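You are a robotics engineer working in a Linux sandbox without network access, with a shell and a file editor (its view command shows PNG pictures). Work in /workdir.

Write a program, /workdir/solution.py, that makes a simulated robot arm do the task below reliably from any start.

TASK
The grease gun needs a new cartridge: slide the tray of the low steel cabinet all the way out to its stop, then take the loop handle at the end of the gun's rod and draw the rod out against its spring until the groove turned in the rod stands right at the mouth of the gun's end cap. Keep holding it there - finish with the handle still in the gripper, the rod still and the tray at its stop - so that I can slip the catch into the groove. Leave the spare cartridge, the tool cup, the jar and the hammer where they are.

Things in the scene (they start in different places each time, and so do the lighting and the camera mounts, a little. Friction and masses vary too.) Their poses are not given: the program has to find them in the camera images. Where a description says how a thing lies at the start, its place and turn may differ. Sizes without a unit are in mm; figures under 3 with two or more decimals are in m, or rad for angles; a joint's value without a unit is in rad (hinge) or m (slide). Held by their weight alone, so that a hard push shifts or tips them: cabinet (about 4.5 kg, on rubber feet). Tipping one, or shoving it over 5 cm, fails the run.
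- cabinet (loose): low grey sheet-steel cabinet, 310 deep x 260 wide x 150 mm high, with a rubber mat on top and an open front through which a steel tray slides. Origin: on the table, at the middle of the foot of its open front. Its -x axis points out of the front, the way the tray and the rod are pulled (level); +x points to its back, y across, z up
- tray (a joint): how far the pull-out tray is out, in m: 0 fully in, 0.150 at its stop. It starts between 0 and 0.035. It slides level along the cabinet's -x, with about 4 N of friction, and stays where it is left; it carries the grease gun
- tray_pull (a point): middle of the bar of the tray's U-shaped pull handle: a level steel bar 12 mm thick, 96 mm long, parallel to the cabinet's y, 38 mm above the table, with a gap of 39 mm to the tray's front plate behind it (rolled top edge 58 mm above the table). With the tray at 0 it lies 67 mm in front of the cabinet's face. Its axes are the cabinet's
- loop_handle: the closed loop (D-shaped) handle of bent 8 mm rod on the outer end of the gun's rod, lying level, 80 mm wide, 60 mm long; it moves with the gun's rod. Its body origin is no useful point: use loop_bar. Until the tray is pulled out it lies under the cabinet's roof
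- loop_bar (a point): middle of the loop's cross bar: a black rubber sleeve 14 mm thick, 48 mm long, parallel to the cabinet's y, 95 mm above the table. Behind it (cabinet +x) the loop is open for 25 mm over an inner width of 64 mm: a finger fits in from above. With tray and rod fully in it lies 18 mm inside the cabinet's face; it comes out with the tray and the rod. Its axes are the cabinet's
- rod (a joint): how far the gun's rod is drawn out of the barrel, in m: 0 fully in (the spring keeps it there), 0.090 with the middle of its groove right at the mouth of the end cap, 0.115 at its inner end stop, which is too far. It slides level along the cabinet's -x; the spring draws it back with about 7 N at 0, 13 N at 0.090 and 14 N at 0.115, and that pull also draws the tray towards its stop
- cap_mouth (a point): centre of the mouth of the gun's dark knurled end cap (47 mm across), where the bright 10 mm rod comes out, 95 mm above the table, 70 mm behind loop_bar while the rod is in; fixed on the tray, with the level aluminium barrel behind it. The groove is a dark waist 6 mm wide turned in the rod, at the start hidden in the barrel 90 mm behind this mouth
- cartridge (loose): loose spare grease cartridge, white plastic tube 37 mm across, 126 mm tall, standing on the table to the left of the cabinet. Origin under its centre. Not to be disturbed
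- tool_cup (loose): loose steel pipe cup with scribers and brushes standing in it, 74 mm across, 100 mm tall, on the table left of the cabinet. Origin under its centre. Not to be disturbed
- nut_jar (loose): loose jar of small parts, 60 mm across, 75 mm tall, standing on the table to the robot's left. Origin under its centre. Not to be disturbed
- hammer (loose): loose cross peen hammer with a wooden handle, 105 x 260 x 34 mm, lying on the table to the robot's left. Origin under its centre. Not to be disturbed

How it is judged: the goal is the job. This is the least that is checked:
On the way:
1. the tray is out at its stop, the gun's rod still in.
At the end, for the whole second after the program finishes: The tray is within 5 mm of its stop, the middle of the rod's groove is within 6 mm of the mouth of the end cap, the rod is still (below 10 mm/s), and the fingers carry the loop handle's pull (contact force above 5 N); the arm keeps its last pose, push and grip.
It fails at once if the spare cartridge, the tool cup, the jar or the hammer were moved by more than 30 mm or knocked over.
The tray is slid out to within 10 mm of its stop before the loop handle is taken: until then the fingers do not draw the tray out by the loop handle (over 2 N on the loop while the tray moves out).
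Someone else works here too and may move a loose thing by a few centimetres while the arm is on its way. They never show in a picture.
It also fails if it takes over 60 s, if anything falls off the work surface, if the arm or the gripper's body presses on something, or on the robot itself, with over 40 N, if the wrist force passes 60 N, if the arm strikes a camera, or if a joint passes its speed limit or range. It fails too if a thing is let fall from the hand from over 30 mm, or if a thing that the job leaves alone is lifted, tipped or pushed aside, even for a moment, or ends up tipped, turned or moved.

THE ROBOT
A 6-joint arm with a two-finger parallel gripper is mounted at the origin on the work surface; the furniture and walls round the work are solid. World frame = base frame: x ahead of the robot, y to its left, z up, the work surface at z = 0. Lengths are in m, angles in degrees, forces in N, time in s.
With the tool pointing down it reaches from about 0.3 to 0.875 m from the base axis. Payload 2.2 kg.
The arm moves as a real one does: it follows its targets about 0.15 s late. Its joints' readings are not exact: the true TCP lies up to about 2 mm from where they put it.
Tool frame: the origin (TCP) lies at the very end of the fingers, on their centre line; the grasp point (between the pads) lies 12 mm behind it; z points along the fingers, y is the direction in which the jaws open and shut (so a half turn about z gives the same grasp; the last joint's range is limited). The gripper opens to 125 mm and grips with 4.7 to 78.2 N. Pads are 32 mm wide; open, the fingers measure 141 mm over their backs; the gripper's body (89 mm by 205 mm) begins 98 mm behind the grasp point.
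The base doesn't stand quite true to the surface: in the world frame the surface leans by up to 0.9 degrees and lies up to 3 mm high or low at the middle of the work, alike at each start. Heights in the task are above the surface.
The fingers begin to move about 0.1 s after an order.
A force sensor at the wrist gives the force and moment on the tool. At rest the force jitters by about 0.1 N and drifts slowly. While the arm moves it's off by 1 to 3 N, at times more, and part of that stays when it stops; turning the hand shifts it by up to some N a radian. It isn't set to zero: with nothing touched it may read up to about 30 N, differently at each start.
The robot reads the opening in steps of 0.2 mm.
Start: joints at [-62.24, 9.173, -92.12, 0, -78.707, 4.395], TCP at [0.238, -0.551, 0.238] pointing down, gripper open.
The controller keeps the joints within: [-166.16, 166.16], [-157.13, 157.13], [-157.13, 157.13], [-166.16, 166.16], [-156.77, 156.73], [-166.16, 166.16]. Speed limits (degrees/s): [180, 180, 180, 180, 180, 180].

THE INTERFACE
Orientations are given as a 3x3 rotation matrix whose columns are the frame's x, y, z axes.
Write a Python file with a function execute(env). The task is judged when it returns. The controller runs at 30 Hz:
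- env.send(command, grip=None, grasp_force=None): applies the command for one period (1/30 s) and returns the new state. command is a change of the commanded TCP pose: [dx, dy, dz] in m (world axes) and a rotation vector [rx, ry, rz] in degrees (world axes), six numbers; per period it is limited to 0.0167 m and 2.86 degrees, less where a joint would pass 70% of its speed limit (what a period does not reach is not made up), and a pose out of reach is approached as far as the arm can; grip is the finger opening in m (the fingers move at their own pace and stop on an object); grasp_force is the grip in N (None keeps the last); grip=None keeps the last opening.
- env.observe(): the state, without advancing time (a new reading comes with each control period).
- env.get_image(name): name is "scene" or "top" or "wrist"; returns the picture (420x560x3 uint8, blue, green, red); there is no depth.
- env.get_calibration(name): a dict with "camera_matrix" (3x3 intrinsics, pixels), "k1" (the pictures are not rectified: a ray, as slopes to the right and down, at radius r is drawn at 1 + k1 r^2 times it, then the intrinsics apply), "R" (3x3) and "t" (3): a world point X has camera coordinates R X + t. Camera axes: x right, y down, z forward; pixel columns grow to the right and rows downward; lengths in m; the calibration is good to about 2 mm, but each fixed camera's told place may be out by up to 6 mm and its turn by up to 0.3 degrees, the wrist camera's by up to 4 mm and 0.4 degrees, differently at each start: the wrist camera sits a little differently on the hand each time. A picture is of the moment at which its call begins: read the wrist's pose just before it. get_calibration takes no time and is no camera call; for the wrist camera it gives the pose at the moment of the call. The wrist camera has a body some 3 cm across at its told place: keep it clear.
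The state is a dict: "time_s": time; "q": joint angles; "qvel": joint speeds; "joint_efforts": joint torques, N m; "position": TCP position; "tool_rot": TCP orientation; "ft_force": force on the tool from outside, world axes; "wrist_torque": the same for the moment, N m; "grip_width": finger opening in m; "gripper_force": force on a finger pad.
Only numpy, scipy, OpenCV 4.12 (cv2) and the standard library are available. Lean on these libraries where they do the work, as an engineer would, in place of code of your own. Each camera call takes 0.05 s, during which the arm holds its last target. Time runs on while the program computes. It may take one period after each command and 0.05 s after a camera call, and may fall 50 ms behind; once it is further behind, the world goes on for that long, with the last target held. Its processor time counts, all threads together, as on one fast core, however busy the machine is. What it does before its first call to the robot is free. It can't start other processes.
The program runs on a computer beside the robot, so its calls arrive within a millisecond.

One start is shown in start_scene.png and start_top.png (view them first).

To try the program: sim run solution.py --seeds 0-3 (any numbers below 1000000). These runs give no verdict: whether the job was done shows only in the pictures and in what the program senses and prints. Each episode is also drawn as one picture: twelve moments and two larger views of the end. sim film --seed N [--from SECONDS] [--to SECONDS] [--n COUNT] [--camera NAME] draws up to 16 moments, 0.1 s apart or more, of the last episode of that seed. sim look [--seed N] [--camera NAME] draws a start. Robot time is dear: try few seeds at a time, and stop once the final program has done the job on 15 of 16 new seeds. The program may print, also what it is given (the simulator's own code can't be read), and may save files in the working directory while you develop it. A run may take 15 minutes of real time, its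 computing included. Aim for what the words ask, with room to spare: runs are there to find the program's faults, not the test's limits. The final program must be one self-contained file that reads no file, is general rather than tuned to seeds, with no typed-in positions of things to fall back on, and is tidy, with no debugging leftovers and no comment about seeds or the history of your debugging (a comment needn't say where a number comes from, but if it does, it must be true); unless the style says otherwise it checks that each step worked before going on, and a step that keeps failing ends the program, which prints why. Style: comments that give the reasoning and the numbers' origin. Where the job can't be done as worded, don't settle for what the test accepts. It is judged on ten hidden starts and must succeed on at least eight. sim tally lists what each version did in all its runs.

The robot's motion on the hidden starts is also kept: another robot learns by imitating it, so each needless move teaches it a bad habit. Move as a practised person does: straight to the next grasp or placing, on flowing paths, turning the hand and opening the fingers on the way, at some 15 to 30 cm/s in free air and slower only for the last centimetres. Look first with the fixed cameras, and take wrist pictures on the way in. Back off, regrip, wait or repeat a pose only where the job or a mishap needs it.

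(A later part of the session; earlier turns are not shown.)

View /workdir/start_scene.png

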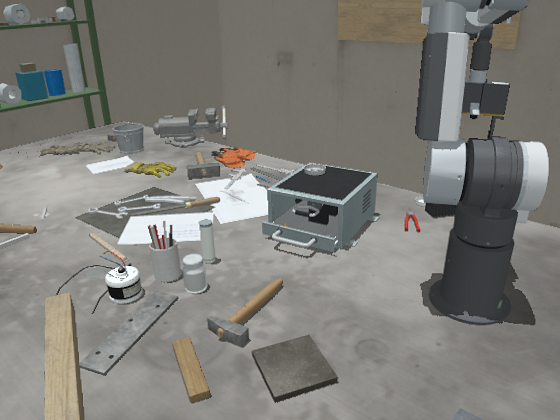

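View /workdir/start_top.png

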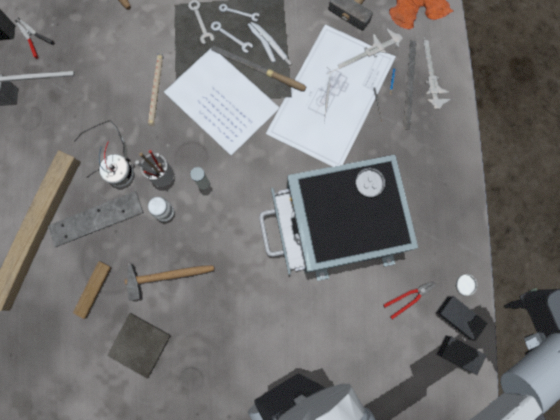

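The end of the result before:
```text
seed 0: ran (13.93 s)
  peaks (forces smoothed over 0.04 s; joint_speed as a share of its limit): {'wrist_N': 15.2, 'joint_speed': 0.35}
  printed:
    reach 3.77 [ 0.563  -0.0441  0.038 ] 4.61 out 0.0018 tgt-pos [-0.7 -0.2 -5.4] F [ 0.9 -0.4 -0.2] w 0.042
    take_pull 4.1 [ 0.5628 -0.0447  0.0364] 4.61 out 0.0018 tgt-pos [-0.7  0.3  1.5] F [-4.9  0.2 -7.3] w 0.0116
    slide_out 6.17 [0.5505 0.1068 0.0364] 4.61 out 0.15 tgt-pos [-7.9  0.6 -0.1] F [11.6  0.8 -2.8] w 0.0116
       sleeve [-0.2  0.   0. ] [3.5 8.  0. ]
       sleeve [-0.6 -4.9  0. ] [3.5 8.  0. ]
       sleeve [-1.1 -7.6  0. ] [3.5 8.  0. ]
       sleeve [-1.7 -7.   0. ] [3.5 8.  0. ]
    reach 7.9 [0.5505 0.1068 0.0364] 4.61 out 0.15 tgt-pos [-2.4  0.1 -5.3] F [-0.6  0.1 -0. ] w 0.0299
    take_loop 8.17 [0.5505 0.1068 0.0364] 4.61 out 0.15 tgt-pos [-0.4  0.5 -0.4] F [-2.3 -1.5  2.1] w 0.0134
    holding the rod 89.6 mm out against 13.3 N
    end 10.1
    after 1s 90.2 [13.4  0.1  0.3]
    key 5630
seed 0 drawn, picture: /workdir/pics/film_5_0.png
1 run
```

View /workdir/pics/film_5_0.png

```bash
cd /workdir; python3 -c "import matplotlib" ; cat > an.py <<'E'
import sys,pickle,numpy as np,cv2
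from scipy.spatial.transform import Rotation as Ro
np.set_printoptions(precision=1,suppress=True,linewidth=200)
S,I,EV=pickle.load(open('d/r_%s.pk'%sys.argv[1],'rb'))
t0,t1=map(float,sys.argv[2:4])
e=[e for e in EV if e[0]=='slide_out'][0];A=Ro.from_euler('z',e[2][1]).as_matrix();o=e[2][0]
F0=[s for s in S if s[2]['time_s']<=EV[0][1]][-1][2]['ft_force']
pp=None
for c,g,s in S:
    p=s['position']-.012*s['tool_rot'][:,2]
    if pp is not None and t0<=s['time_s']<=t1: print('%.2f'%s['time_s'],1e3*A.T@(p-o),'v %.0f'%(1e3*np.linalg.norm(p-pp)/(s['time_s']-tp)),'cmd %.1f'%(1e3*np.linalg.norm(c[:3])),'F',A.T@(s['ft_force']-F0),'w %.1f'%(1e3*s['grip_width']),'gf %.1f'%s['gripper_force'],'lean %.1f'%np.degrees(np.arcsin((A.T@s['tool_rot'][:,2])[0])))
    pp,tp=p,s['time_s']
W=[i[3] for i in I if i[0]=='wrist'][-9:]
cv2.imwrite('m1.png',np.vstack([np.hstack(W[i:i+3]) for i in (0,3,6)]))
E
python3 an.py 5630 0 10.3
```

View /workdir/m1.png

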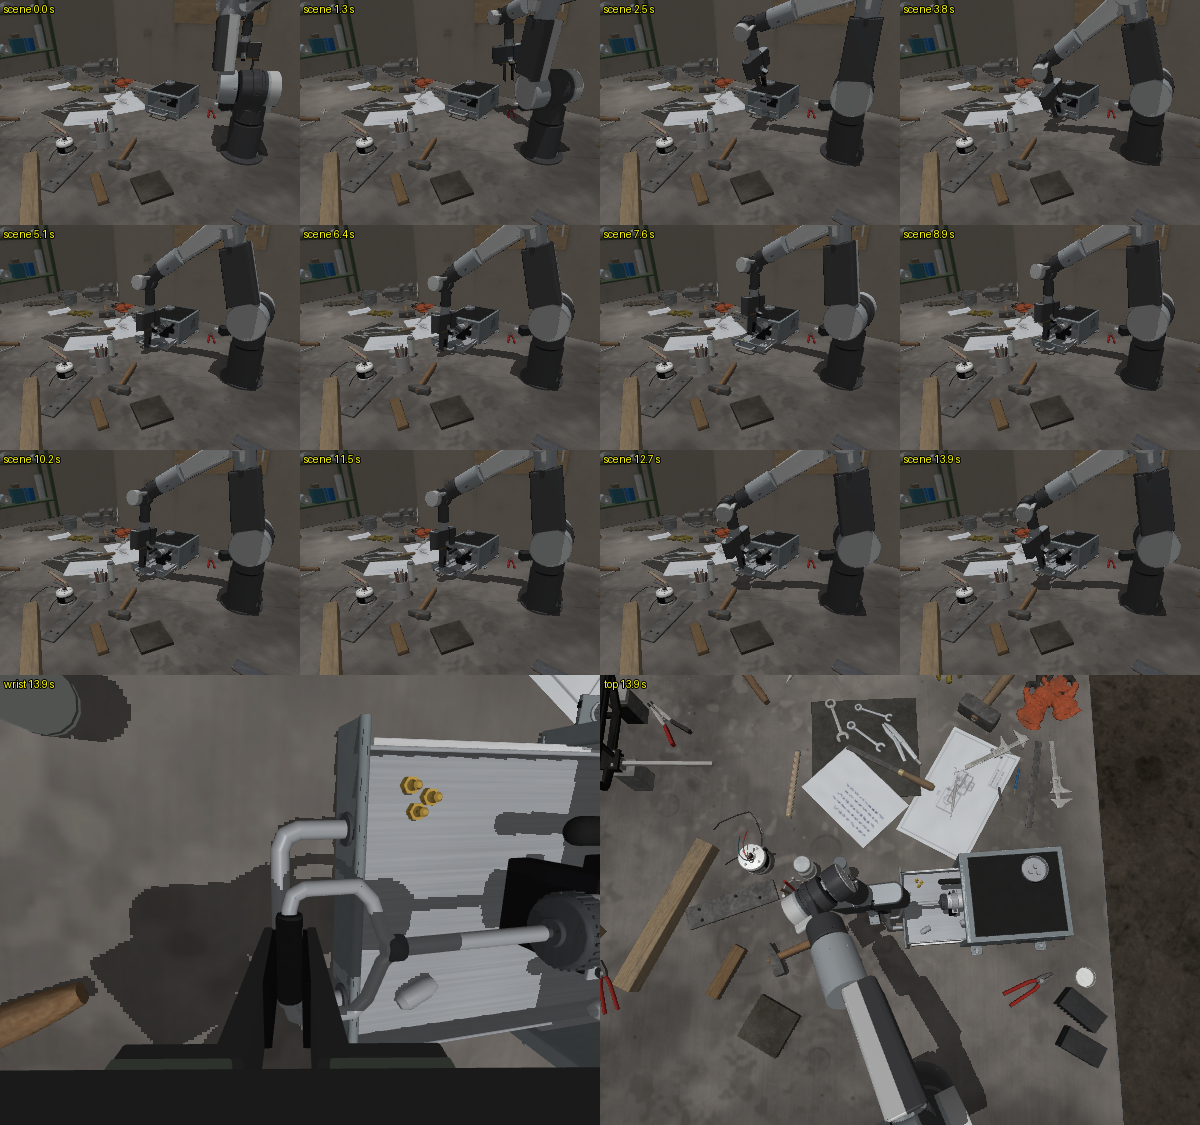

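```text
0.12 [ 625.3 -365.7  208.5] v 2 cmd 1.3 F [-3.5  7.6  1.3] w 125.1 gf 0.0 lean -0.6
0.15 [ 625.3 -365.7  208.5] v 2 cmd 2.0 F [-3.6  7.7  1.2] w 125.1 gf 0.0 lean -0.6
0.18 [ 625.2 -365.7  208.8] v 8 cmd 2.7 F [-3.8  7.   1.1] w 121.9 gf 0.0 lean -0.6
0.22 [ 625.1 -365.4  209.3] v 20 cmd 3.3 F [-3.5  6.6  0.9] w 115.6 gf 0.0 lean -0.5
0.25 [ 624.7 -364.6  210.2] v 36 cmd 4.0 F [-2.7  7.   1.2] w 108.0 gf 0.0 lean -0.4
0.28 [ 623.5 -363.3  211. ] v 57 cmd 4.7 F [-1.9  7.   1.6] w 99.5 gf 0.0 lean -0.3
0.32 [ 621.9 -361.6  211.6] v 73 cmd 5.3 F [-2.9  6.8  2.4] w 90.6 gf 0.0 lean -0.3
0.35 [ 619.6 -359.6  212.1] v 93 cmd 6.0 F [-4.1  7.1  2.4] w 81.8 gf 0.0 lean -0.2
0.38 [ 616.6 -357.1  212.3] v 116 cmd 6.7 F [-3.   5.8  2.5] w 72.5 gf 0.0 lean -0.1
0.42 [ 613.  -354.4  212.5] v 138 cmd 7.3 F [-2.7  5.8  1.5] w 63.4 gf 0.0 lean -0.1
0.45 [ 608.7 -351.3  212.5] v 159 cmd 8.0 F [-2.9  7.3  2.3] w 54.2 gf 0.0 lean -0.1
0.48 [ 603.8 -347.8  212.5] v 180 cmd 8.6 F [-2.4  7.2  1.8] w 48.1 gf 0.0 lean 0.0
0.52 [ 598.4 -343.9  212.4] v 199 cmd 9.3 F [-3.   6.9  0.6] w 44.9 gf 0.0 lean 0.1
0.55 [ 592.4 -339.8  212.3] v 219 cmd 9.3 F [-3.3  6.7 -0.2] w 43.5 gf 0.0 lean 0.1
0.58 [ 585.8 -335.3  212.2] v 238 cmd 9.2 F [-3.2  4.7  0.4] w 42.7 gf 0.0 lean 0.2
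0.62 [ 578.8 -330.6  212. ] v 253 cmd 9.2 F [-3.7  5.8  0.6] w 42.4 gf 0.0 lean 0.3
0.65 [ 571.5 -325.6  211.8] v 267 cmd 9.2 F [-4.9  6.6  1.3] w 42.2 gf 0.0 lean 0.4
0.68 [ 564.  -320.6  211.6] v 271 cmd 9.2 F [-4.2  5.1  1.6] w 42.2 gf 0.0 lean 0.5
0.72 [ 556.4 -315.5  211.4] v 273 cmd 9.2 F [-2.6  5.6  1.3] w 42.0 gf 0.0 lean 0.7
0.75 [ 548.8 -310.3  211.2] v 277 cmd 9.3 F [-2.4  4.5  2.2] w 42.0 gf 0.0 lean 0.9
0.78 [ 541.1 -305.2  211. ] v 278 cmd 9.2 F [-3.6  5.2  1.5] w 42.0 gf 0.0 lean 1.1
0.82 [ 533.4 -300.1  210.8] v 277 cmd 9.2 F [-3.5  4.6  1.8] w 42.0 gf 0.0 lean 1.3
0.85 [ 525.6 -295.   210.5] v 279 cmd 9.3 F [-2.1  6.7  1.3] w 42.0 gf 0.0 lean 1.5
0.88 [ 517.9 -289.9  210.3] v 278 cmd 9.2 F [-2.9  5.4  0.3] w 42.0 gf 0.0 lean 1.7
0.92 [ 510.1 -284.7  210. ] v 279 cmd 9.2 F [-3.   5.9 -0.7] w 42.0 gf 0.0 lean 2.0
0.95 [ 502.4 -279.6  209.7] v 279 cmd 9.3 F [-2.6  5.4 -0.1] w 42.0 gf 0.0 lean 2.2
0.98 [ 494.6 -274.5  209.4] v 279 cmd 9.2 F [-2.9  4.9 -0.4] w 42.0 gf 0.0 lean 2.5
1.02 [ 486.9 -269.3  209.2] v 279 cmd 9.2 F [-3.9  7.5  0.7] w 42.0 gf 0.0 lean 2.8
1.05 [ 479.1 -264.2  208.9] v 279 cmd 9.3 F [-4.   5.8  1.4] w 42.0 gf 0.0 lean 3.1
1.08 [ 471.4 -259.1  208.6] v 279 cmd 9.2 F [-5.3  5.6  1.5] w 42.0 gf 0.0 lean 3.4
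1.12 [ 463.6 -254.   208.3] v 279 cmd 9.2 F [-4.7  4.8  0.9] w 42.0 gf 0.0 lean 3.8
1.15 [ 455.9 -248.8  208.1] v 279 cmd 9.3 F [-3.8  6.3  0.8] w 42.0 gf 0.0 lean 4.1
1.18 [ 448.1 -243.7  207.8] v 279 cmd 9.2 F [-3.   5.8  0.9] w 42.0 gf 0.0 lean 4.5
1.22 [ 440.4 -238.5  207.5] v 279 cmd 9.2 F [-4.2  6.5 -0.4] w 42.0 gf 0.0 lean 4.9
1.25 [ 432.7 -233.4  207.3] v 279 cmd 9.3 F [-3.9  4.5  0.7] w 42.0 gf 0.0 lean 5.2
1.28 [ 424.9 -228.2  207. ] v 280 cmd 9.2 F [-4.   3.4  1.1] w 42.0 gf 0.0 lean 5.6
1.32 [ 417.2 -223.1  206.7] v 278 cmd 9.2 F [-3.7  2.8 -0.1] w 42.0 gf 0.0 lean 6.0
1.35 [ 409.4 -217.9  206.4] v 279 cmd 9.3 F [-5.1  3.9 -1.5] w 42.0 gf 0.0 lean 6.4
1.38 [ 401.7 -212.8  206.2] v 279 cmd 9.2 F [-5.3  5.2  0.9] w 42.0 gf 0.0 lean 6.9
1.42 [ 394.  -207.6  205.9] v 278 cmd 9.2 F [-3.6  3.5 -1. ] w 42.0 gf 0.0 lean 7.3
1.45 [ 386.2 -202.4  205.6] v 280 cmd 9.3 F [-1.9  3.7  0.4] w 42.0 gf 0.0 lean 7.7
1.48 [ 378.5 -197.3  205.4] v 279 cmd 9.2 F [-4.   4.5  1.4] w 42.0 gf 0.0 lean 8.2
1.52 [ 370.8 -192.1  205.1] v 279 cmd 9.2 F [-4.7  4.6 -0. ] w 42.0 gf 0.0 lean 8.6
1.55 [ 363.1 -186.9  204.9] v 279 cmd 9.3 F [-4.4  3.3  0.8] w 42.0 gf 0.0 lean 9.0
1.58 [ 355.3 -181.8  204.6] v 279 cmd 9.2 F [-4.4  3.1  1. ] w 42.0 gf 0.0 lean 9.5
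1.62 [ 347.6 -176.6  204.4] v 278 cmd 9.3 F [-4.6  2.7  1.3] w 42.0 gf 0.0 lean 9.9
1.65 [ 339.9 -171.4  204.1] v 280 cmd 9.3 F [-4.1  3.3  1.9] w 42.0 gf 0.0 lean 10.4
1.68 [ 332.1 -166.2  203.9] v 280 cmd 9.3 F [-2.9  2.4 -0.2] w 42.0 gf 0.0 lean 10.8
1.72 [ 324.4 -161.   203.7] v 279 cmd 9.3 F [-4.6  3.6 -0.2] w 42.0 gf 0.0 lean 11.3
1.75 [ 316.6 -155.9  203.6] v 280 cmd 9.3 F [-4.1  2.  -0.2] w 42.0 gf 0.0 lean 11.7
1.78 [ 309.  -150.5  203.7] v 282 cmd 9.3 F [-3.9  0.1 -0.4] w 42.0 gf 0.0 lean 12.2
1.82 [ 301.3 -145.   203.7] v 281 cmd 9.3 F [-3.2  2.  -0.6] w 42.0 gf 0.0 lean 12.6
1.85 [ 293.7 -139.8  203.5] v 279 cmd 9.3 F [-2.1  3.2  0.1] w 42.0 gf 0.0 lean 13.0
1.88 [ 285.9 -134.8  202.8] v 277 cmd 9.3 F [-2.   2.8  0.2] w 42.0 gf 0.0 lean 13.4
1.92 [ 278.  -130.1  201.9] v 277 cmd 9.3 F [-2.2  2.7  0.6] w 42.0 gf 0.0 lean 13.8
1.95 [ 270.1 -125.2  201. ] v 280 cmd 9.3 F [-2.1  3.2 -1.2] w 42.0 gf 0.0 lean 14.2
1.98 [ 262.3 -120.   200.6] v 280 cmd 9.3 F [-1.6  1.2 -0.1] w 42.0 gf 0.0 lean 14.6
2.02 [ 254.7 -114.8  200.4] v 277 cmd 9.3 F [-1.7  1.4  0.2] w 42.0 gf 0.0 lean 15.0
2.05 [ 247.  -109.5  200.3] v 280 cmd 9.3 F [-2.2  3.   0.5] w 42.0 gf 0.0 lean 15.4
2.08 [ 239.3 -104.3  200.2] v 281 cmd 9.3 F [-1.7  0.8  0. ] w 42.0 gf 0.0 lean 15.7
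2.12 [231.6 -99.1 200. ] v 278 cmd 9.3 F [-1.4  0.1  1.4] w 42.0 gf 0.0 lean 16.1
2.20 [212.6 -86.2 199.3] v 275 cmd 16.0 F [-3.7  1.1  0.1] w 42.0 gf 0.0 lean 16.8
2.23 [206.9 -82.6 199. ] v 203 cmd 16.0 F [-2.5  1.  -0.2] w 42.0 gf 0.0 lean 17.0
2.27 [201.7 -79.3 199.3] v 185 cmd 10.1 F [ 1.9 -2.3  1.2] w 42.0 gf 0.0 lean 17.4
2.30 [194.  -74.  199.3] v 280 cmd 9.6 F [-0.3 -1.3  1.7] w 42.0 gf 0.0 lean 17.8
2.33 [184.6 -67.2 199. ] v 348 cmd 9.4 F [-3.9  1.5  0.5] w 42.0 gf 0.0 lean 18.0
2.37 [175.7 -60.8 198.5] v 330 cmd 9.2 F [-2.3 -0.1 -0.2] w 42.0 gf 0.0 lean 18.2
2.45 [155.6 -46.5 196.1] v 297 cmd 16.0 F [-4.8  2.6 -0.5] w 42.0 gf 0.0 lean 18.7
2.48 [149.7 -43.1 194.7] v 209 cmd 16.0 F [-1.6 -0.  -0.6] w 42.0 gf 0.0 lean 18.9
2.52 [144.5 -39.8 193.5] v 188 cmd 9.3 F [ 3. -4.  1.] w 42.0 gf 0.0 lean 19.2
2.55 [137.2 -34.4 191.3] v 280 cmd 9.4 F [ 1.2 -1.6  2.6] w 42.0 gf 0.0 lean 19.4
2.58 [128.7 -28.  187.3] v 342 cmd 9.3 F [-2.   0.4  2.3] w 42.0 gf 0.0 lean 19.5
2.62 [121.1 -22.5 182.1] v 322 cmd 9.2 F [-2.4  0.3  1.1] w 42.0 gf 0.0 lean 19.5
2.70 [108.4 -12.3 165.4] v 279 cmd 16.0 F [-3.6  2.2 -2. ] w 42.0 gf 0.0 lean 19.7
2.73 [105.6 -10.7 158.9] v 217 cmd 13.0 F [-3.3 -0.  -2.5] w 42.0 gf 0.0 lean 19.8
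2.77 [104.2  -8.  153. ] v 201 cmd 8.8 F [-3.5 -1.1 -0.4] w 42.0 gf 0.0 lean 19.8
2.80 [103.8  -3.6 146.4] v 238 cmd 8.5 F [-1.8  2.   0.9] w 42.0 gf 0.0 lean 19.9
2.83 [104.4  -0.2 138.4] v 262 cmd 8.1 F [-2.   3.1  1.9] w 42.0 gf 0.0 lean 19.9
2.87 [105.5   0.9 129.1] v 280 cmd 7.7 F [-0.2  1.2  0.9] w 42.0 gf 0.0 lean 19.9
2.95 [110.5  -0.  107.1] v 271 cmd 16.0 F [-0.1  1.  -1.8] w 42.0 gf 0.0 lean 20.0
2.98 [112.7  -0.7 100.7] v 206 cmd 9.6 F [ 1.2 -2.2 -0.9] w 42.0 gf 0.0 lean 20.0
3.02 [114.5   0.7  95. ] v 183 cmd 6.3 F [ 0.7 -2.2  2.3] w 42.0 gf 0.0 lean 20.0
3.05 [117.    2.7  88.8] v 209 cmd 6.0 F [-0.4  1.   3. ] w 42.0 gf 0.0 lean 20.0
3.08 [120.2   3.2  81.7] v 236 cmd 5.6 F [-1.8  2.7  1.7] w 42.0 gf 0.0 lean 20.0
3.12 [123.4   2.1  74.1] v 247 cmd 5.2 F [ 0.4  0.7 -1.1] w 42.0 gf 0.0 lean 20.0
3.20 [129.4  -0.2  58.1] v 208 cmd 12.3 F [ 0.7 -0.7 -2.1] w 42.0 gf 0.0 lean 20.0
3.23 [131.3  -0.5  53.7] v 143 cmd 4.0 F [ 0.5 -1.5 -1.2] w 42.0 gf 0.0 lean 20.0
3.27 [133.    0.7  49.8] v 132 cmd 3.6 F [-0.6 -0.1  1.2] w 42.0 gf 0.0 lean 20.0
3.30 [135.    2.   45.5] v 146 cmd 3.3 F [-0.1  1.5  0.5] w 42.0 gf 0.0 lean 20.0
3.33 [137.2   2.   40.9] v 155 cmd 2.9 F [ 0.6  1.2 -0.6] w 42.0 gf 0.0 lean 20.0
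3.37 [139.3   1.1  36.2] v 156 cmd 2.5 F [ 1.  -0.5 -0.6] w 42.0 gf 0.0 lean 20.1
3.40 [141.    0.3  31.9] v 141 cmd 2.1 F [ 0.4 -1.1 -0.3] w 42.0 gf 0.0 lean 20.1
3.43 [142.6  -0.1  28.3] v 121 cmd 2.0 F [-0.2 -0.7 -0. ] w 42.0 gf 0.0 lean 20.1
3.47 [144.1  -0.2  25.3] v 100 cmd 2.0 F [-0.1 -0.6 -0.7] w 42.0 gf 0.0 lean 20.1
3.50 [145.3  -0.   22.8] v 83 cmd 2.0 F [-0.4  0.2 -1.1] w 42.0 gf 0.0 lean 20.1
3.53 [146.3   0.3  20.6] v 73 cmd 2.0 F [-0.3  0.4 -1.1] w 42.0 gf 0.0 lean 20.1
3.57 [147.3   0.6  18.6] v 68 cmd 2.0 F [ 0.6 -0.1 -0.1] w 42.0 gf 0.0 lean 20.1
3.60 [148.2   0.8  16.7] v 63 cmd 2.0 F [-0.5 -0.5 -0.8] w 42.0 gf 0.0 lean 20.1
3.63 [149.    0.9  14.8] v 63 cmd 2.0 F [-0.2 -0.7 -1. ] w 42.0 gf 0.0 lean 20.1
3.67 [149.8   0.9  12.8] v 64 cmd 1.8 F [-0.2 -0.3 -0.2] w 42.0 gf 0.0 lean 20.1
3.70 [150.6   0.9  10.8] v 65 cmd 1.4 F [-0.  -0.2  0.2] w 42.0 gf 0.0 lean 20.1
3.73 [151.4   0.8   8.9] v 62 cmd 1.0 F [-0.2 -0.1 -0.1] w 42.0 gf 0.0 lean 20.1
3.77 [152.1   0.5   7. ] v 61 cmd 0.5 F [0. 0. 0.] w 42.0 gf 0.0 lean 20.1
3.80 [152.8   0.3   5.4] v 55 cmd 0.0 F [ 0.1  0.1 -0. ] w 42.0 gf 0.0 lean 20.1
3.83 [153.3  -0.    4. ] v 45 cmd 0.0 F [ 0.1  0.1 -0.3] w 42.0 gf 0.0 lean 20.1
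3.87 [153.7  -0.2   3. ] v 31 cmd 0.0 F [-0.1 -0.1 -0.8] w 42.0 gf 0.0 lean 20.1
3.90 [153.9  -0.3   2.4] v 19 cmd 0.0 F [ 0.1 -0.3 -0.9] w 38.8 gf 0.0 lean 20.1
3.93 [154.   -0.2   2.2] v 10 cmd 0.0 F [-0.4 -0.5 -0.7] w 32.7 gf 0.0 lean 20.1
3.97 [153.9   0.1   2. ] v 11 cmd 0.0 F [ 2.1 -0.6  6.3] w 25.0 gf 10.0 lean 20.1
4.00 [151.6   0.1   0.7] v 77 cmd 0.0 F [ -9.8  -1.4 -10.1] w 16.5 gf 4.4 lean 19.8
4.03 [151.8   0.   -0.1] v 25 cmd 0.1 F [-1.2  2.2 -5.3] w 11.6 gf 15.0 lean 19.9
4.07 [152.1   0.   -0. ] v 8 cmd 0.0 F [-9.  -1.2 -7.9] w 11.6 gf 15.0 lean 19.8
4.10 [152.   0.  -0.] v 2 cmd 0.1 F [-5.8  0.6 -7. ] w 11.6 gf 15.0 lean 19.8
4.13 [152.    0.   -0.1] v 1 cmd 0.8 F [-3.3  1.1 -6.5] w 11.6 gf 15.0 lean 19.9
4.17 [152.    0.   -0.1] v 2 cmd 1.4 F [-6.5 -0.1 -6.6] w 11.6 gf 15.0 lean 19.8
4.20 [152.   -0.   -0.1] v 3 cmd 2.1 F [-4.3  1.3 -3.5] w 11.6 gf 15.0 lean 19.7
4.23 [152.   -0.   -0.2] v 1 cmd 2.8 F [-2.8  1.9 -2.3] w 11.6 gf 15.0 lean 19.5
4.27 [151.9  -0.   -0.1] v 2 cmd 3.6 F [ 1.2  3.7 -4.2] w 11.6 gf 15.0 lean 19.1
4.30 [151.7  -0.1  -0.1] v 5 cmd 4.3 F [ 5.8  5.2 -4.8] w 11.6 gf 15.0 lean 18.7
4.33 [150.8  -0.1  -0. ] v 27 cmd 5.0 F [ 7.5  5.  -5.6] w 11.6 gf 15.0 lean 18.1
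4.37 [148.7  -0.1  -0. ] v 65 cmd 5.7 F [ 7.4  4.7 -5.8] w 11.6 gf 15.0 lean 17.2
4.40 [145.4  -0.2  -0. ] v 99 cmd 5.7 F [ 5.8  4.1 -3.6] w 11.6 gf 15.0 lean 16.1
4.43 [141.4  -0.2   0. ] v 120 cmd 5.7 F [ 5.1  3.9 -3.3] w 11.6 gf 15.0 lean 14.7
4.47 [137.1  -0.2   0. ] v 129 cmd 5.7 F [ 3.8  4.6 -4.1] w 11.6 gf 15.0 lean 13.3
4.50 [132.6  -0.2   0.1] v 134 cmd 5.7 F [ 4.9  4.6 -3.3] w 11.6 gf 15.0 lean 11.7
4.53 [128.   -0.2   0.1] v 138 cmd 5.7 F [ 4.1  5.1 -3.2] w 11.6 gf 15.0 lean 10.1
4.57 [123.3  -0.2   0.2] v 142 cmd 5.7 F [ 4.9  4.7 -2.4] w 11.6 gf 15.0 lean 8.5
4.60 [118.4  -0.2   0.3] v 146 cmd 5.6 F [4.4 3.5 0.1] w 11.6 gf 15.0 lean 6.8
4.63 [113.5  -0.2   0.3] v 146 cmd 5.5 F [4.1 2.7 0.6] w 11.6 gf 15.0 lean 5.1
4.67 [109.   -0.2   0.4] v 136 cmd 5.5 F [6.1 1.5 0.8] w 11.6 gf 15.0 lean 3.6
4.70 [104.6  -0.1   0.4] v 131 cmd 5.5 F [7.4 0.7 1.7] w 11.6 gf 15.0 lean 2.3
4.73 [100.   -0.2   0.4] v 137 cmd 5.5 F [7.6 1.5 3.2] w 11.6 gf 15.0 lean 1.2
4.77 [95.  -0.2  0.4] v 151 cmd 5.5 F [ 8.1 -0.7  3.3] w 11.6 gf 15.0 lean 0.3
4.80 [89.5 -0.1  0.4] v 165 cmd 5.5 F [ 6.5 -0.1  2.2] w 11.6 gf 15.0 lean -0.7
4.83 [83.8 -0.1  0.4] v 171 cmd 5.5 F [5.4 0.4 2.5] w 11.6 gf 15.0 lean -1.5
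4.87 [78.  -0.1  0.4] v 172 cmd 5.5 F [5.2 0.9 2.5] w 11.6 gf 15.0 lean -2.4
4.90 [72.5 -0.1  0.4] v 166 cmd 5.2 F [4.4 1.1 1.9] w 11.6 gf 15.0 lean -3.2
4.93 [67.4 -0.1  0.4] v 155 cmd 4.8 F [2.8 1.5 1.1] w 11.6 gf 15.0 lean -3.9
4.97 [62.5 -0.1  0.5] v 146 cmd 4.5 F [4.7 1.  1.4] w 11.6 gf 15.0 lean -4.6
5.00 [57.7 -0.1  0.5] v 144 cmd 4.0 F [5.6 1.3 0.5] w 11.6 gf 15.0 lean -5.3
5.03 [53.  -0.1  0.4] v 142 cmd 3.6 F [4.3 0.8 0.1] w 11.6 gf 15.0 lean -5.9
5.07 [48.6 -0.1  0.4] v 130 cmd 3.3 F [ 4.9  0.5 -0.5] w 11.6 gf 15.0 lean -6.4
5.10 [44.4 -0.1  0.4] v 126 cmd 2.9 F [ 4.8 -0.9 -0.5] w 11.6 gf 15.0 lean -6.7
5.13 [40.3 -0.1  0.4] v 125 cmd 2.6 F [ 4.9 -1.  -1.2] w 11.6 gf 15.0 lean -7.0
5.17 [36.2 -0.1  0.3] v 123 cmd 2.2 F [ 5.3  0.2 -1.9] w 11.6 gf 15.0 lean -7.2
5.20 [32.3 -0.1  0.3] v 116 cmd 1.9 F [ 4.1  1.8 -2.3] w 11.6 gf 15.0 lean -7.3
5.23 [28.8 -0.1  0.3] v 105 cmd 1.5 F [ 4.2  2.6 -2.3] w 11.6 gf 15.0 lean -7.4
5.27 [25.6 -0.1  0.3] v 95 cmd 1.1 F [ 4.7  3.  -2. ] w 11.6 gf 15.0 lean -7.5
5.30 [22.7 -0.1  0.3] v 89 cmd 0.7 F [ 3.7  3.1 -3.7] w 11.6 gf 15.0 lean -7.6
5.33 [20.  -0.1  0.3] v 81 cmd 0.7 F [ 2.9  2.9 -3.8] w 11.6 gf 15.0 lean -7.6
5.37 [17.7 -0.   0.3] v 69 cmd 0.7 F [ 2.2  2.8 -4.5] w 11.6 gf 15.0 lean -7.7
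5.40 [15.9 -0.1  0.2] v 54 cmd 0.7 F [ 1.6  2.6 -5.6] w 11.6 gf 15.0 lean -7.7
5.43 [14.5 -0.1  0.2] v 40 cmd 0.7 F [ 2.5  2.9 -5.1] w 11.6 gf 15.0 lean -7.8
5.47 [13.5 -0.1  0.2] v 31 cmd 0.7 F [ 3.1  2.7 -5.1] w 11.6 gf 15.0 lean -7.8
5.50 [12.6 -0.   0.2] v 26 cmd 0.7 F [ 3.7  2.4 -5.3] w 11.6 gf 15.0 lean -7.8
5.53 [11.8 -0.   0.2] v 24 cmd 0.7 F [ 3.8  3.  -5. ] w 11.6 gf 15.0 lean -7.8
5.57 [11.  -0.1  0.2] v 25 cmd 0.7 F [ 3.8  2.4 -4.9] w 11.6 gf 15.0 lean -7.8
5.60 [10.2 -0.1  0.2] v 24 cmd 0.7 F [ 3.4  2.5 -4.8] w 11.6 gf 15.0 lean -7.8
5.63 [ 9.5 -0.   0.2] v 22 cmd 0.7 F [ 3.   2.2 -4.7] w 11.6 gf 15.0 lean -7.8
5.67 [ 8.8 -0.   0.2] v 20 cmd 0.7 F [ 3.5  2.9 -4.2] w 11.6 gf 15.0 lean -7.8
5.70 [ 8.1 -0.   0.2] v 21 cmd 0.7 F [ 3.7  2.4 -4.4] w 11.6 gf 15.0 lean -7.8
5.73 [ 7.3 -0.   0.1] v 22 cmd 0.7 F [ 3.8  2.9 -3.8] w 11.6 gf 15.0 lean -7.8
5.77 [ 6.6 -0.   0.1] v 21 cmd 0.7 F [ 3.7  2.7 -4.3] w 11.6 gf 15.0 lean -7.8
5.80 [ 5.9 -0.   0.1] v 22 cmd 0.7 F [ 3.5  2.6 -4.2] w 11.6 gf 15.0 lean -7.8
5.83 [ 5.2 -0.   0.1] v 21 cmd 0.7 F [ 3.8  2.4 -4.4] w 11.6 gf 15.0 lean -7.8
5.87 [ 4.4 -0.   0.1] v 22 cmd 0.7 F [ 3.9  2.4 -4.1] w 11.6 gf 15.0 lean -7.8
5.90 [ 3.7 -0.   0.1] v 22 cmd 0.7 F [ 4.1  2.2 -3.8] w 11.6 gf 15.0 lean -7.8
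5.93 [ 2.9 -0.   0.1] v 24 cmd 0.7 F [ 3.3  2.7 -3.9] w 11.6 gf 15.0 lean -7.8
5.97 [ 2.1 -0.   0.1] v 23 cmd 0.7 F [ 3.6  2.6 -3.5] w 11.6 gf 15.0 lean -7.9
6.00 [1.4 0.  0.1] v 22 cmd 0.7 F [ 3.2  2.6 -3.6] w 11.6 gf 15.0 lean -7.9
6.03 [0.7 0.  0. ] v 22 cmd 0.7 F [ 3.4  2.  -3.9] w 11.6 gf 15.0 lean -7.9
6.07 [ 0.1 -0.   0. ] v 17 cmd 0.7 F [ 4.2  1.8 -3.8] w 11.6 gf 15.0 lean -7.8
6.10 [0. 0. 0.] v 2 cmd 0.7 F [ 7.4  1.7 -3.5] w 11.6 gf 15.0 lean -7.8
6.13 [0. 0. 0.] v 1 cmd 0.7 F [ 8.9  1.3 -3. ] w 11.6 gf 15.0 lean -7.8
6.17 [0. 0. 0.] v 0 cmd 0.7 F [10.7  1.2 -2.5] w 11.6 gf 15.0 lean -7.7
6.20 [-0.  0. -0.] v 1 cmd 7.9 F [12.   1.4 -2.6] w 11.6 gf 15.0 lean -7.6
6.28 [-0.4 -0.   0.1] v 4 cmd 0.0 F [ 4.8 -0.1 -0.5] w 12.8 gf 2.2 lean -7.8
6.32 [-1.8 -0.1  0.4] v 44 cmd 0.0 F [-0.7 -1.6  2.5] w 17.7 gf 0.0 lean -8.0
6.40 [-1.5  0.2  0.6] v 5 cmd 4.2 F [-0.6  0.3  1.4] w 27.8 gf 0.0 lean -8.1
6.43 [-0.7 -0.   0.5] v 24 cmd 2.3 F [-0.4 -0.5  1.2] w 29.0 gf 0.0 lean -8.1
6.47 [-0.3 -0.4  0.9] v 21 cmd 3.0 F [-0.7 -0.3  0.5] w 29.6 gf 0.0 lean -8.1
6.50 [ 0.2 -0.9  2.2] v 44 cmd 3.6 F [-1.3 -1.4  0.5] w 29.7 gf 0.0 lean -8.1
6.53 [ 0.9 -1.1  4.1] v 63 cmd 4.3 F [-0.5 -1.2  1.3] w 29.9 gf 0.0 lean -8.0
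6.57 [ 1.8 -1.2  6.6] v 79 cmd 5.0 F [ 0.  -0.9  0.8] w 29.9 gf 0.0 lean -8.0
6.65 [ 3.7 -1.1 15. ] v 103 cmd 16.0 F [-0.4 -0.2  1.7] w 29.9 gf 0.0 lean -8.0
6.68 [ 4.3 -0.4 18.7] v 115 cmd 7.2 F [-0.9  2.9  1.5] w 29.9 gf 0.0 lean -7.9
6.72 [ 5.1 -1.1 23. ] v 135 cmd 6.6 F [-0.6  1.5  0.5] w 29.9 gf 0.0 lean -7.9
6.75 [ 6.3 -2.4 28.8] v 181 cmd 6.6 F [-0.1 -1.9  0. ] w 29.9 gf 0.0 lean -7.9
6.78 [ 7.3 -2.1 35.9] v 214 cmd 6.6 F [ 0.  -1.9  0.5] w 29.9 gf 0.0 lean -7.9
6.82 [ 8.1 -0.7 43.5] v 233 cmd 6.6 F [-0.3  0.6  1.6] w 29.9 gf 0.0 lean -7.9
6.90 [10.5  1.5 61.1] v 214 cmd 16.0 F [-0.6 -1.   5.3] w 29.9 gf 0.0 lean -7.9
6.93 [11.4  2.  66.5] v 166 cmd 7.0 F [-1.8  1.7  3.4] w 29.9 gf 0.0 lean -8.0
6.97 [12.8  0.9 71.5] v 159 cmd 6.6 F [-2.7  0.5  1. ] w 29.9 gf 0.0 lean -8.0
7.00 [15.3 -0.6 77.1] v 191 cmd 6.6 F [-2.4 -1.8  1.2] w 29.9 gf 0.0 lean -8.0
7.03 [18.9 -0.6 83.4] v 216 cmd 6.6 F [-0.5 -0.6  2.5] w 29.9 gf 0.0 lean -8.0
7.07 [23.   0.5 89.6] v 226 cmd 6.5 F [-1.5 -0.4  3.8] w 29.9 gf 0.0 lean -8.0
7.15 [ 35.8   2.3 100.5] v 202 cmd 16.0 F [-0.8  1.   5.3] w 29.9 gf 0.0 lean -7.9
7.18 [ 40.5   2.2 102.4] v 154 cmd 6.2 F [-1.4  0.1  4.2] w 29.9 gf 0.0 lean -7.9
7.22 [ 45.2   1.5 103.3] v 146 cmd 5.4 F [-5.1 -0.6  2.6] w 29.9 gf 0.0 lean -8.0
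7.25 [ 52.    0.9 103.5] v 204 cmd 5.2 F [-3.1 -0.7  1.2] w 29.9 gf 0.0 lean -7.9
7.28 [ 59.7   0.6 103.5] v 230 cmd 4.8 F [ 0.7 -0.5  1.6] w 29.9 gf 0.0 lean -7.9
7.32 [ 66.4   0.7 103.3] v 203 cmd 4.4 F [0.4 0.3 2.8] w 29.9 gf 0.0 lean -7.9
7.40 [ 78.9  -0.1 100.1] v 155 cmd 10.2 F [ 0.2 -0.3  3.6] w 29.9 gf 0.0 lean -7.9
7.43 [82.4 -0.8 98. ] v 123 cmd 3.2 F [-0.  -2.   2.2] w 29.9 gf 0.0 lean -7.9
7.47 [84.8  0.  95.7] v 103 cmd 2.9 F [-1.2 -1.6  2.6] w 29.9 gf 0.0 lean -7.9
7.50 [86.9  1.5 92.8] v 115 cmd 2.5 F [-0.5  0.9  3.2] w 29.9 gf 0.0 lean -7.8
7.53 [88.5  1.8 89.3] v 117 cmd 2.2 F [-0.2  1.2  2.4] w 29.9 gf 0.0 lean -7.8
7.57 [89.2  1.  85.4] v 120 cmd 2.0 F [-0.1  0.5  1.1] w 29.9 gf 0.0 lean -7.8
7.60 [89.   0.  81.6] v 118 cmd 2.0 F [-0.8 -0.4  0.6] w 29.9 gf 0.0 lean -7.9
7.63 [88.5 -0.8 78.4] v 101 cmd 2.0 F [-1.1 -1.   0.5] w 29.9 gf 0.0 lean -7.9
7.67 [88.3 -1.  75.8] v 79 cmd 2.0 F [-1.6 -1.1  0.6] w 29.9 gf 0.0 lean -7.9
7.70 [88.4 -0.8 73.6] v 64 cmd 2.0 F [-1.4 -0.4  1.1] w 29.9 gf 0.0 lean -7.9
7.73 [88.6 -0.5 71.7] v 59 cmd 2.0 F [-1.3 -0.3  2. ] w 29.9 gf 0.0 lean -7.9
7.77 [88.7 -0.2 69.9] v 56 cmd 2.0 F [-0.9 -0.3  2. ] w 29.9 gf 0.0 lean -7.9
7.80 [88.5 -0.  68. ] v 57 cmd 1.8 F [-1.2  0.3  2. ] w 29.9 gf 0.0 lean -7.9
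7.83 [88.1  0.1 66.1] v 58 cmd 1.4 F [-1.2  0.1  2.1] w 29.9 gf 0.0 lean -7.9
7.87 [87.7  0.  64.1] v 59 cmd 1.0 F [-1.   0.2  2.3] w 29.9 gf 0.0 lean -7.9
7.90 [87.4 -0.1 62.3] v 57 cmd 0.6 F [-1.6 -0.   2.1] w 29.9 gf 0.0 lean -7.9
7.93 [87.1 -0.3 60.6] v 53 cmd 0.0 F [-1.9 -0.1  1.9] w 29.9 gf 0.0 lean -7.9
7.97 [86.9 -0.5 59.2] v 43 cmd 0.0 F [-1.  -0.3  1.5] w 29.9 gf 0.0 lean -7.9
8.00 [86.7 -0.7 58.1] v 32 cmd 0.0 F [-0.9 -0.7  1.4] w 29.9 gf 0.0 lean -7.9
8.03 [86.6 -0.7 57.6] v 18 cmd 0.0 F [-0.7 -0.5  1.2] w 26.8 gf 0.0 lean -7.9
8.07 [86.5 -0.5 57.3] v 9 cmd 0.0 F [-1.2 -0.3  1.7] w 20.7 gf 0.0 lean -7.9
8.10 [84.9 -0.5 57.4] v 47 cmd 0.0 F [-13.9  -1.4   3.8] w 13.4 gf 35.6 lean -8.1
8.13 [85.2 -0.5 57.4] v 7 cmd 0.2 F [-1.1 -1.2  3.1] w 13.4 gf 40.0 lean -8.0
8.17 [85.2 -0.5 57.4] v 1 cmd 0.0 F [-3.4 -1.6  4.3] w 13.4 gf 40.0 lean -8.1
8.20 [85.2 -0.5 57.4] v 1 cmd 0.7 F [-3.1 -1.6  5.1] w 13.4 gf 40.0 lean -8.1
8.23 [85.2 -0.5 57.4] v 1 cmd 1.3 F [-2.  -1.7  4.1] w 13.4 gf 40.0 lean -8.0
8.27 [85.2 -0.5 57.4] v 1 cmd 2.0 F [-2.5 -2.1  5.5] w 13.4 gf 40.0 lean -8.0
8.30 [85.2 -0.4 57.4] v 1 cmd 2.7 F [-0.9 -2.2  6.4] w 13.4 gf 40.0 lean -8.0
8.33 [85.1 -0.4 57.4] v 2 cmd 3.3 F [ 2.  -2.9  7.3] w 13.4 gf 40.0 lean -7.9
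8.37 [85.  -0.4 57.3] v 3 cmd 4.0 F [ 5.2 -3.7  8.8] w 13.4 gf 40.0 lean -7.7
8.40 [84.4 -0.4 57.2] v 20 cmd 4.0 F [ 7.4 -3.6  9.1] w 13.4 gf 40.0 lean -7.6
8.43 [82.9 -0.4 56.9] v 44 cmd 4.0 F [10.1 -3.7  6.4] w 13.4 gf 40.0 lean -7.5
8.47 [80.3 -0.4 56.6] v 79 cmd 4.0 F [ 9.1 -3.3  5.3] w 13.4 gf 40.0 lean -7.5
8.50 [77.  -0.4 56.4] v 99 cmd 4.0 F [ 8.7 -2.3  4.8] w 13.4 gf 40.0 lean -7.5
8.53 [73.5 -0.3 56.4] v 107 cmd 4.0 F [ 8.3 -2.4  4.4] w 13.4 gf 40.0 lean -7.5
8.57 [69.8 -0.3 56.4] v 110 cmd 4.0 F [ 9.5 -1.9  4.3] w 13.4 gf 40.0 lean -7.4
8.60 [66.1 -0.3 56.5] v 112 cmd 4.0 F [10.  -2.2  4.6] w 13.4 gf 40.0 lean -7.4
8.63 [62.2 -0.3 56.5] v 116 cmd 4.0 F [11.  -2.1  3.8] w 13.4 gf 40.0 lean -7.4
8.67 [58.3 -0.3 56.5] v 116 cmd 4.0 F [10.6 -2.1  3.6] w 13.4 gf 40.0 lean -7.4
8.70 [54.4 -0.3 56.4] v 117 cmd 4.0 F [10.9 -2.2  4.5] w 13.4 gf 40.0 lean -7.4
8.73 [50.5 -0.3 56.3] v 117 cmd 4.0 F [10.1 -1.   4.6] w 13.4 gf 40.0 lean -7.4
8.77 [46.6 -0.2 56.3] v 117 cmd 4.0 F [10.6 -0.5  3.5] w 13.4 gf 40.0 lean -7.4
8.80 [42.7 -0.2 56.2] v 117 cmd 4.0 F [10.5 -1.2  3.1] w 13.4 gf 40.0 lean -7.4
8.83 [38.8 -0.2 56.2] v 117 cmd 3.7 F [10.7 -1.9  2.5] w 13.4 gf 40.0 lean -7.4
8.87 [34.9 -0.2 56.1] v 118 cmd 3.3 F [11.1 -2.2  2.3] w 13.4 gf 40.0 lean -7.4
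8.90 [31.  -0.2 56.1] v 116 cmd 3.0 F [11.9 -1.5  2.8] w 13.4 gf 40.0 lean -7.4
8.93 [27.3 -0.2 56.1] v 113 cmd 2.6 F [11.1 -2.8  3.3] w 13.4 gf 40.0 lean -7.4
8.97 [23.8 -0.2 56. ] v 105 cmd 2.3 F [12.3 -1.9  3.8] w 13.4 gf 40.0 lean -7.4
9.00 [20.5 -0.2 56. ] v 98 cmd 1.9 F [12.  -1.3  3.6] w 13.4 gf 40.0 lean -7.4
9.03 [17.5 -0.2 56. ] v 89 cmd 1.5 F [12.1 -1.2  4.2] w 13.4 gf 40.0 lean -7.4
9.07 [14.9 -0.1 56. ] v 79 cmd 1.2 F [11.8 -1.6  2.8] w 13.4 gf 40.0 lean -7.4
9.10 [12.6 -0.1 56. ] v 70 cmd 1.0 F [11.5 -1.4  2.7] w 13.4 gf 40.0 lean -7.4
9.13 [10.6 -0.1 56. ] v 60 cmd 1.0 F [11.7 -0.7  3. ] w 13.4 gf 40.0 lean -7.4
9.17 [ 8.9 -0.1 56. ] v 48 cmd 1.0 F [11.6 -0.6  2.5] w 13.4 gf 40.0 lean -7.4
9.20 [ 7.6 -0.1 55.9] v 42 cmd 1.0 F [12.2 -0.7  2.4] w 13.4 gf 40.0 lean -7.3
9.23 [ 6.4 -0.1 56. ] v 36 cmd 0.4 F [11.7 -0.9  2.4] w 13.4 gf 40.0 lean -7.3
9.27 [ 5.2 -0.1 56. ] v 33 cmd 0.0 F [11.9 -0.2  2.6] w 13.4 gf 40.0 lean -7.3
9.30 [ 4.3 -0.1 56. ] v 28 cmd 0.0 F [11.8 -0.7  2.3] w 13.4 gf 40.0 lean -7.3
9.33 [ 3.6 -0.1 56. ] v 22 cmd 0.0 F [11.5 -0.4  2.4] w 13.4 gf 40.0 lean -7.4
9.37 [ 3.1 -0.1 56. ] v 14 cmd 0.0 F [11.5 -0.4  2.5] w 13.4 gf 40.0 lean -7.4
9.40 [ 2.9 -0.1 56. ] v 7 cmd 0.0 F [11.7 -0.6  2.8] w 13.4 gf 40.0 lean -7.3
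9.43 [ 2.7 -0.1 56. ] v 5 cmd 0.0 F [11.7 -0.5  2.7] w 13.4 gf 40.0 lean -7.3
9.47 [ 2.6 -0.1 56. ] v 3 cmd 0.0 F [11.8 -0.5  2.7] w 13.4 gf 40.0 lean -7.3
9.50 [ 2.6 -0.1 56. ] v 2 cmd 0.0 F [11.7 -0.7  2.4] w 13.4 gf 40.0 lean -7.3
9.53 [ 2.5 -0.1 56. ] v 1 cmd 0.8 F [11.8 -0.4  2.5] w 13.4 gf 40.0 lean -7.3
9.57 [ 2.5 -0.1 56. ] v 1 cmd 0.8 F [11.9 -0.5  2.6] w 13.4 gf 40.0 lean -7.3
9.60 [ 2.5 -0.1 56. ] v 2 cmd 0.8 F [12.2 -0.4  2.8] w 13.4 gf 40.0 lean -7.3
9.63 [ 2.2 -0.1 56. ] v 7 cmd 0.7 F [12.4 -0.2  2.5] w 13.4 gf 40.0 lean -7.3
9.67 [ 1.8 -0.1 56. ] v 13 cmd 0.7 F [12.6 -0.6  2.7] w 13.4 gf 40.0 lean -7.3
9.70 [ 1.2 -0.1 56. ] v 17 cmd 0.7 F [12.2 -0.5  2.4] w 13.4 gf 40.0 lean -7.3
9.73 [ 0.6 -0.1 56. ] v 19 cmd 0.6 F [12.2 -0.5  2.4] w 13.4 gf 40.0 lean -7.3
9.77 [-0.1 -0.1 55.9] v 21 cmd 0.6 F [12.  -0.6  2.6] w 13.4 gf 40.0 lean -7.3
9.80 [-0.7 -0.1 55.9] v 19 cmd 0.5 F [12.1 -0.4  2.5] w 13.4 gf 40.0 lean -7.3
9.83 [-1.4 -0.1 56. ] v 20 cmd 0.4 F [12.1 -0.3  2.6] w 13.4 gf 40.0 lean -7.3
9.87 [-2.  -0.1 56. ] v 18 cmd 0.4 F [12.2 -0.5  2.3] w 13.4 gf 40.0 lean -7.3
9.90 [-2.5 -0.1 56. ] v 17 cmd 0.3 F [11.9 -0.6  2.2] w 13.4 gf 40.0 lean -7.3
9.93 [-3.  -0.1 56. ] v 14 cmd 0.2 F [11.9 -0.6  2.3] w 13.4 gf 40.0 lean -7.3
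9.97 [-3.4 -0.1 56. ] v 13 cmd 0.2 F [12.1 -0.8  2.1] w 13.4 gf 40.0 lean -7.3
10.00 [-3.8 -0.1 55.9] v 11 cmd 0.2 F [12.  -0.2  2.3] w 13.4 gf 40.0 lean -7.3
10.03 [-4.1 -0.1 56. ] v 10 cmd 0.1 F [11.9 -0.1  2. ] w 13.4 gf 40.0 lean -7.3
10.07 [-4.4 -0.1 56. ] v 7 cmd 0.1 F [12.1 -0.2  2.2] w 13.4 gf 40.0 lean -7.3
10.10 [-4.6 -0.1 56. ] v 8 cmd 0.1 F [12.3 -0.1  2.5] w 13.4 gf 40.0 lean -7.3
10.13 [-4.8 -0.1 56. ] v 5 cmd 0.0 F [12.2  0.1  2.1] w 13.4 gf 40.0 lean -7.3
10.17 [-4.9 -0.1 56. ] v 4 cmd 0.0 F [11.9 -0.3  2.5] w 13.4 gf 40.0 lean -7.3
10.20 [-5.  -0.1 56. ] v 3 cmd 0.0 F [12.1 -0.1  2.4] w 13.4 gf 40.0 lean -7.3
10.23 [-5.1 -0.1 56. ] v 2 cmd 0.0 F [12.1 -0.2  2.4] w 13.4 gf 40.0 lean -7.3
10.27 [-5.2 -0.1 56. ] v 2 cmd 0.0 F [12.1 -0.1  2.3] w 13.4 gf 40.0 lean -7.3
10.30 [-5.2 -0.1 56. ] v 1 cmd 0.0 F [12.3 -0.1  2.5] w 13.4 gf 40.0 lean -7.3
Traceback (most recent call last):
  File "<string>", line 1, in <module>
    import matplotlib
ModuleNotFoundError: No module named 'matplotlib'
```

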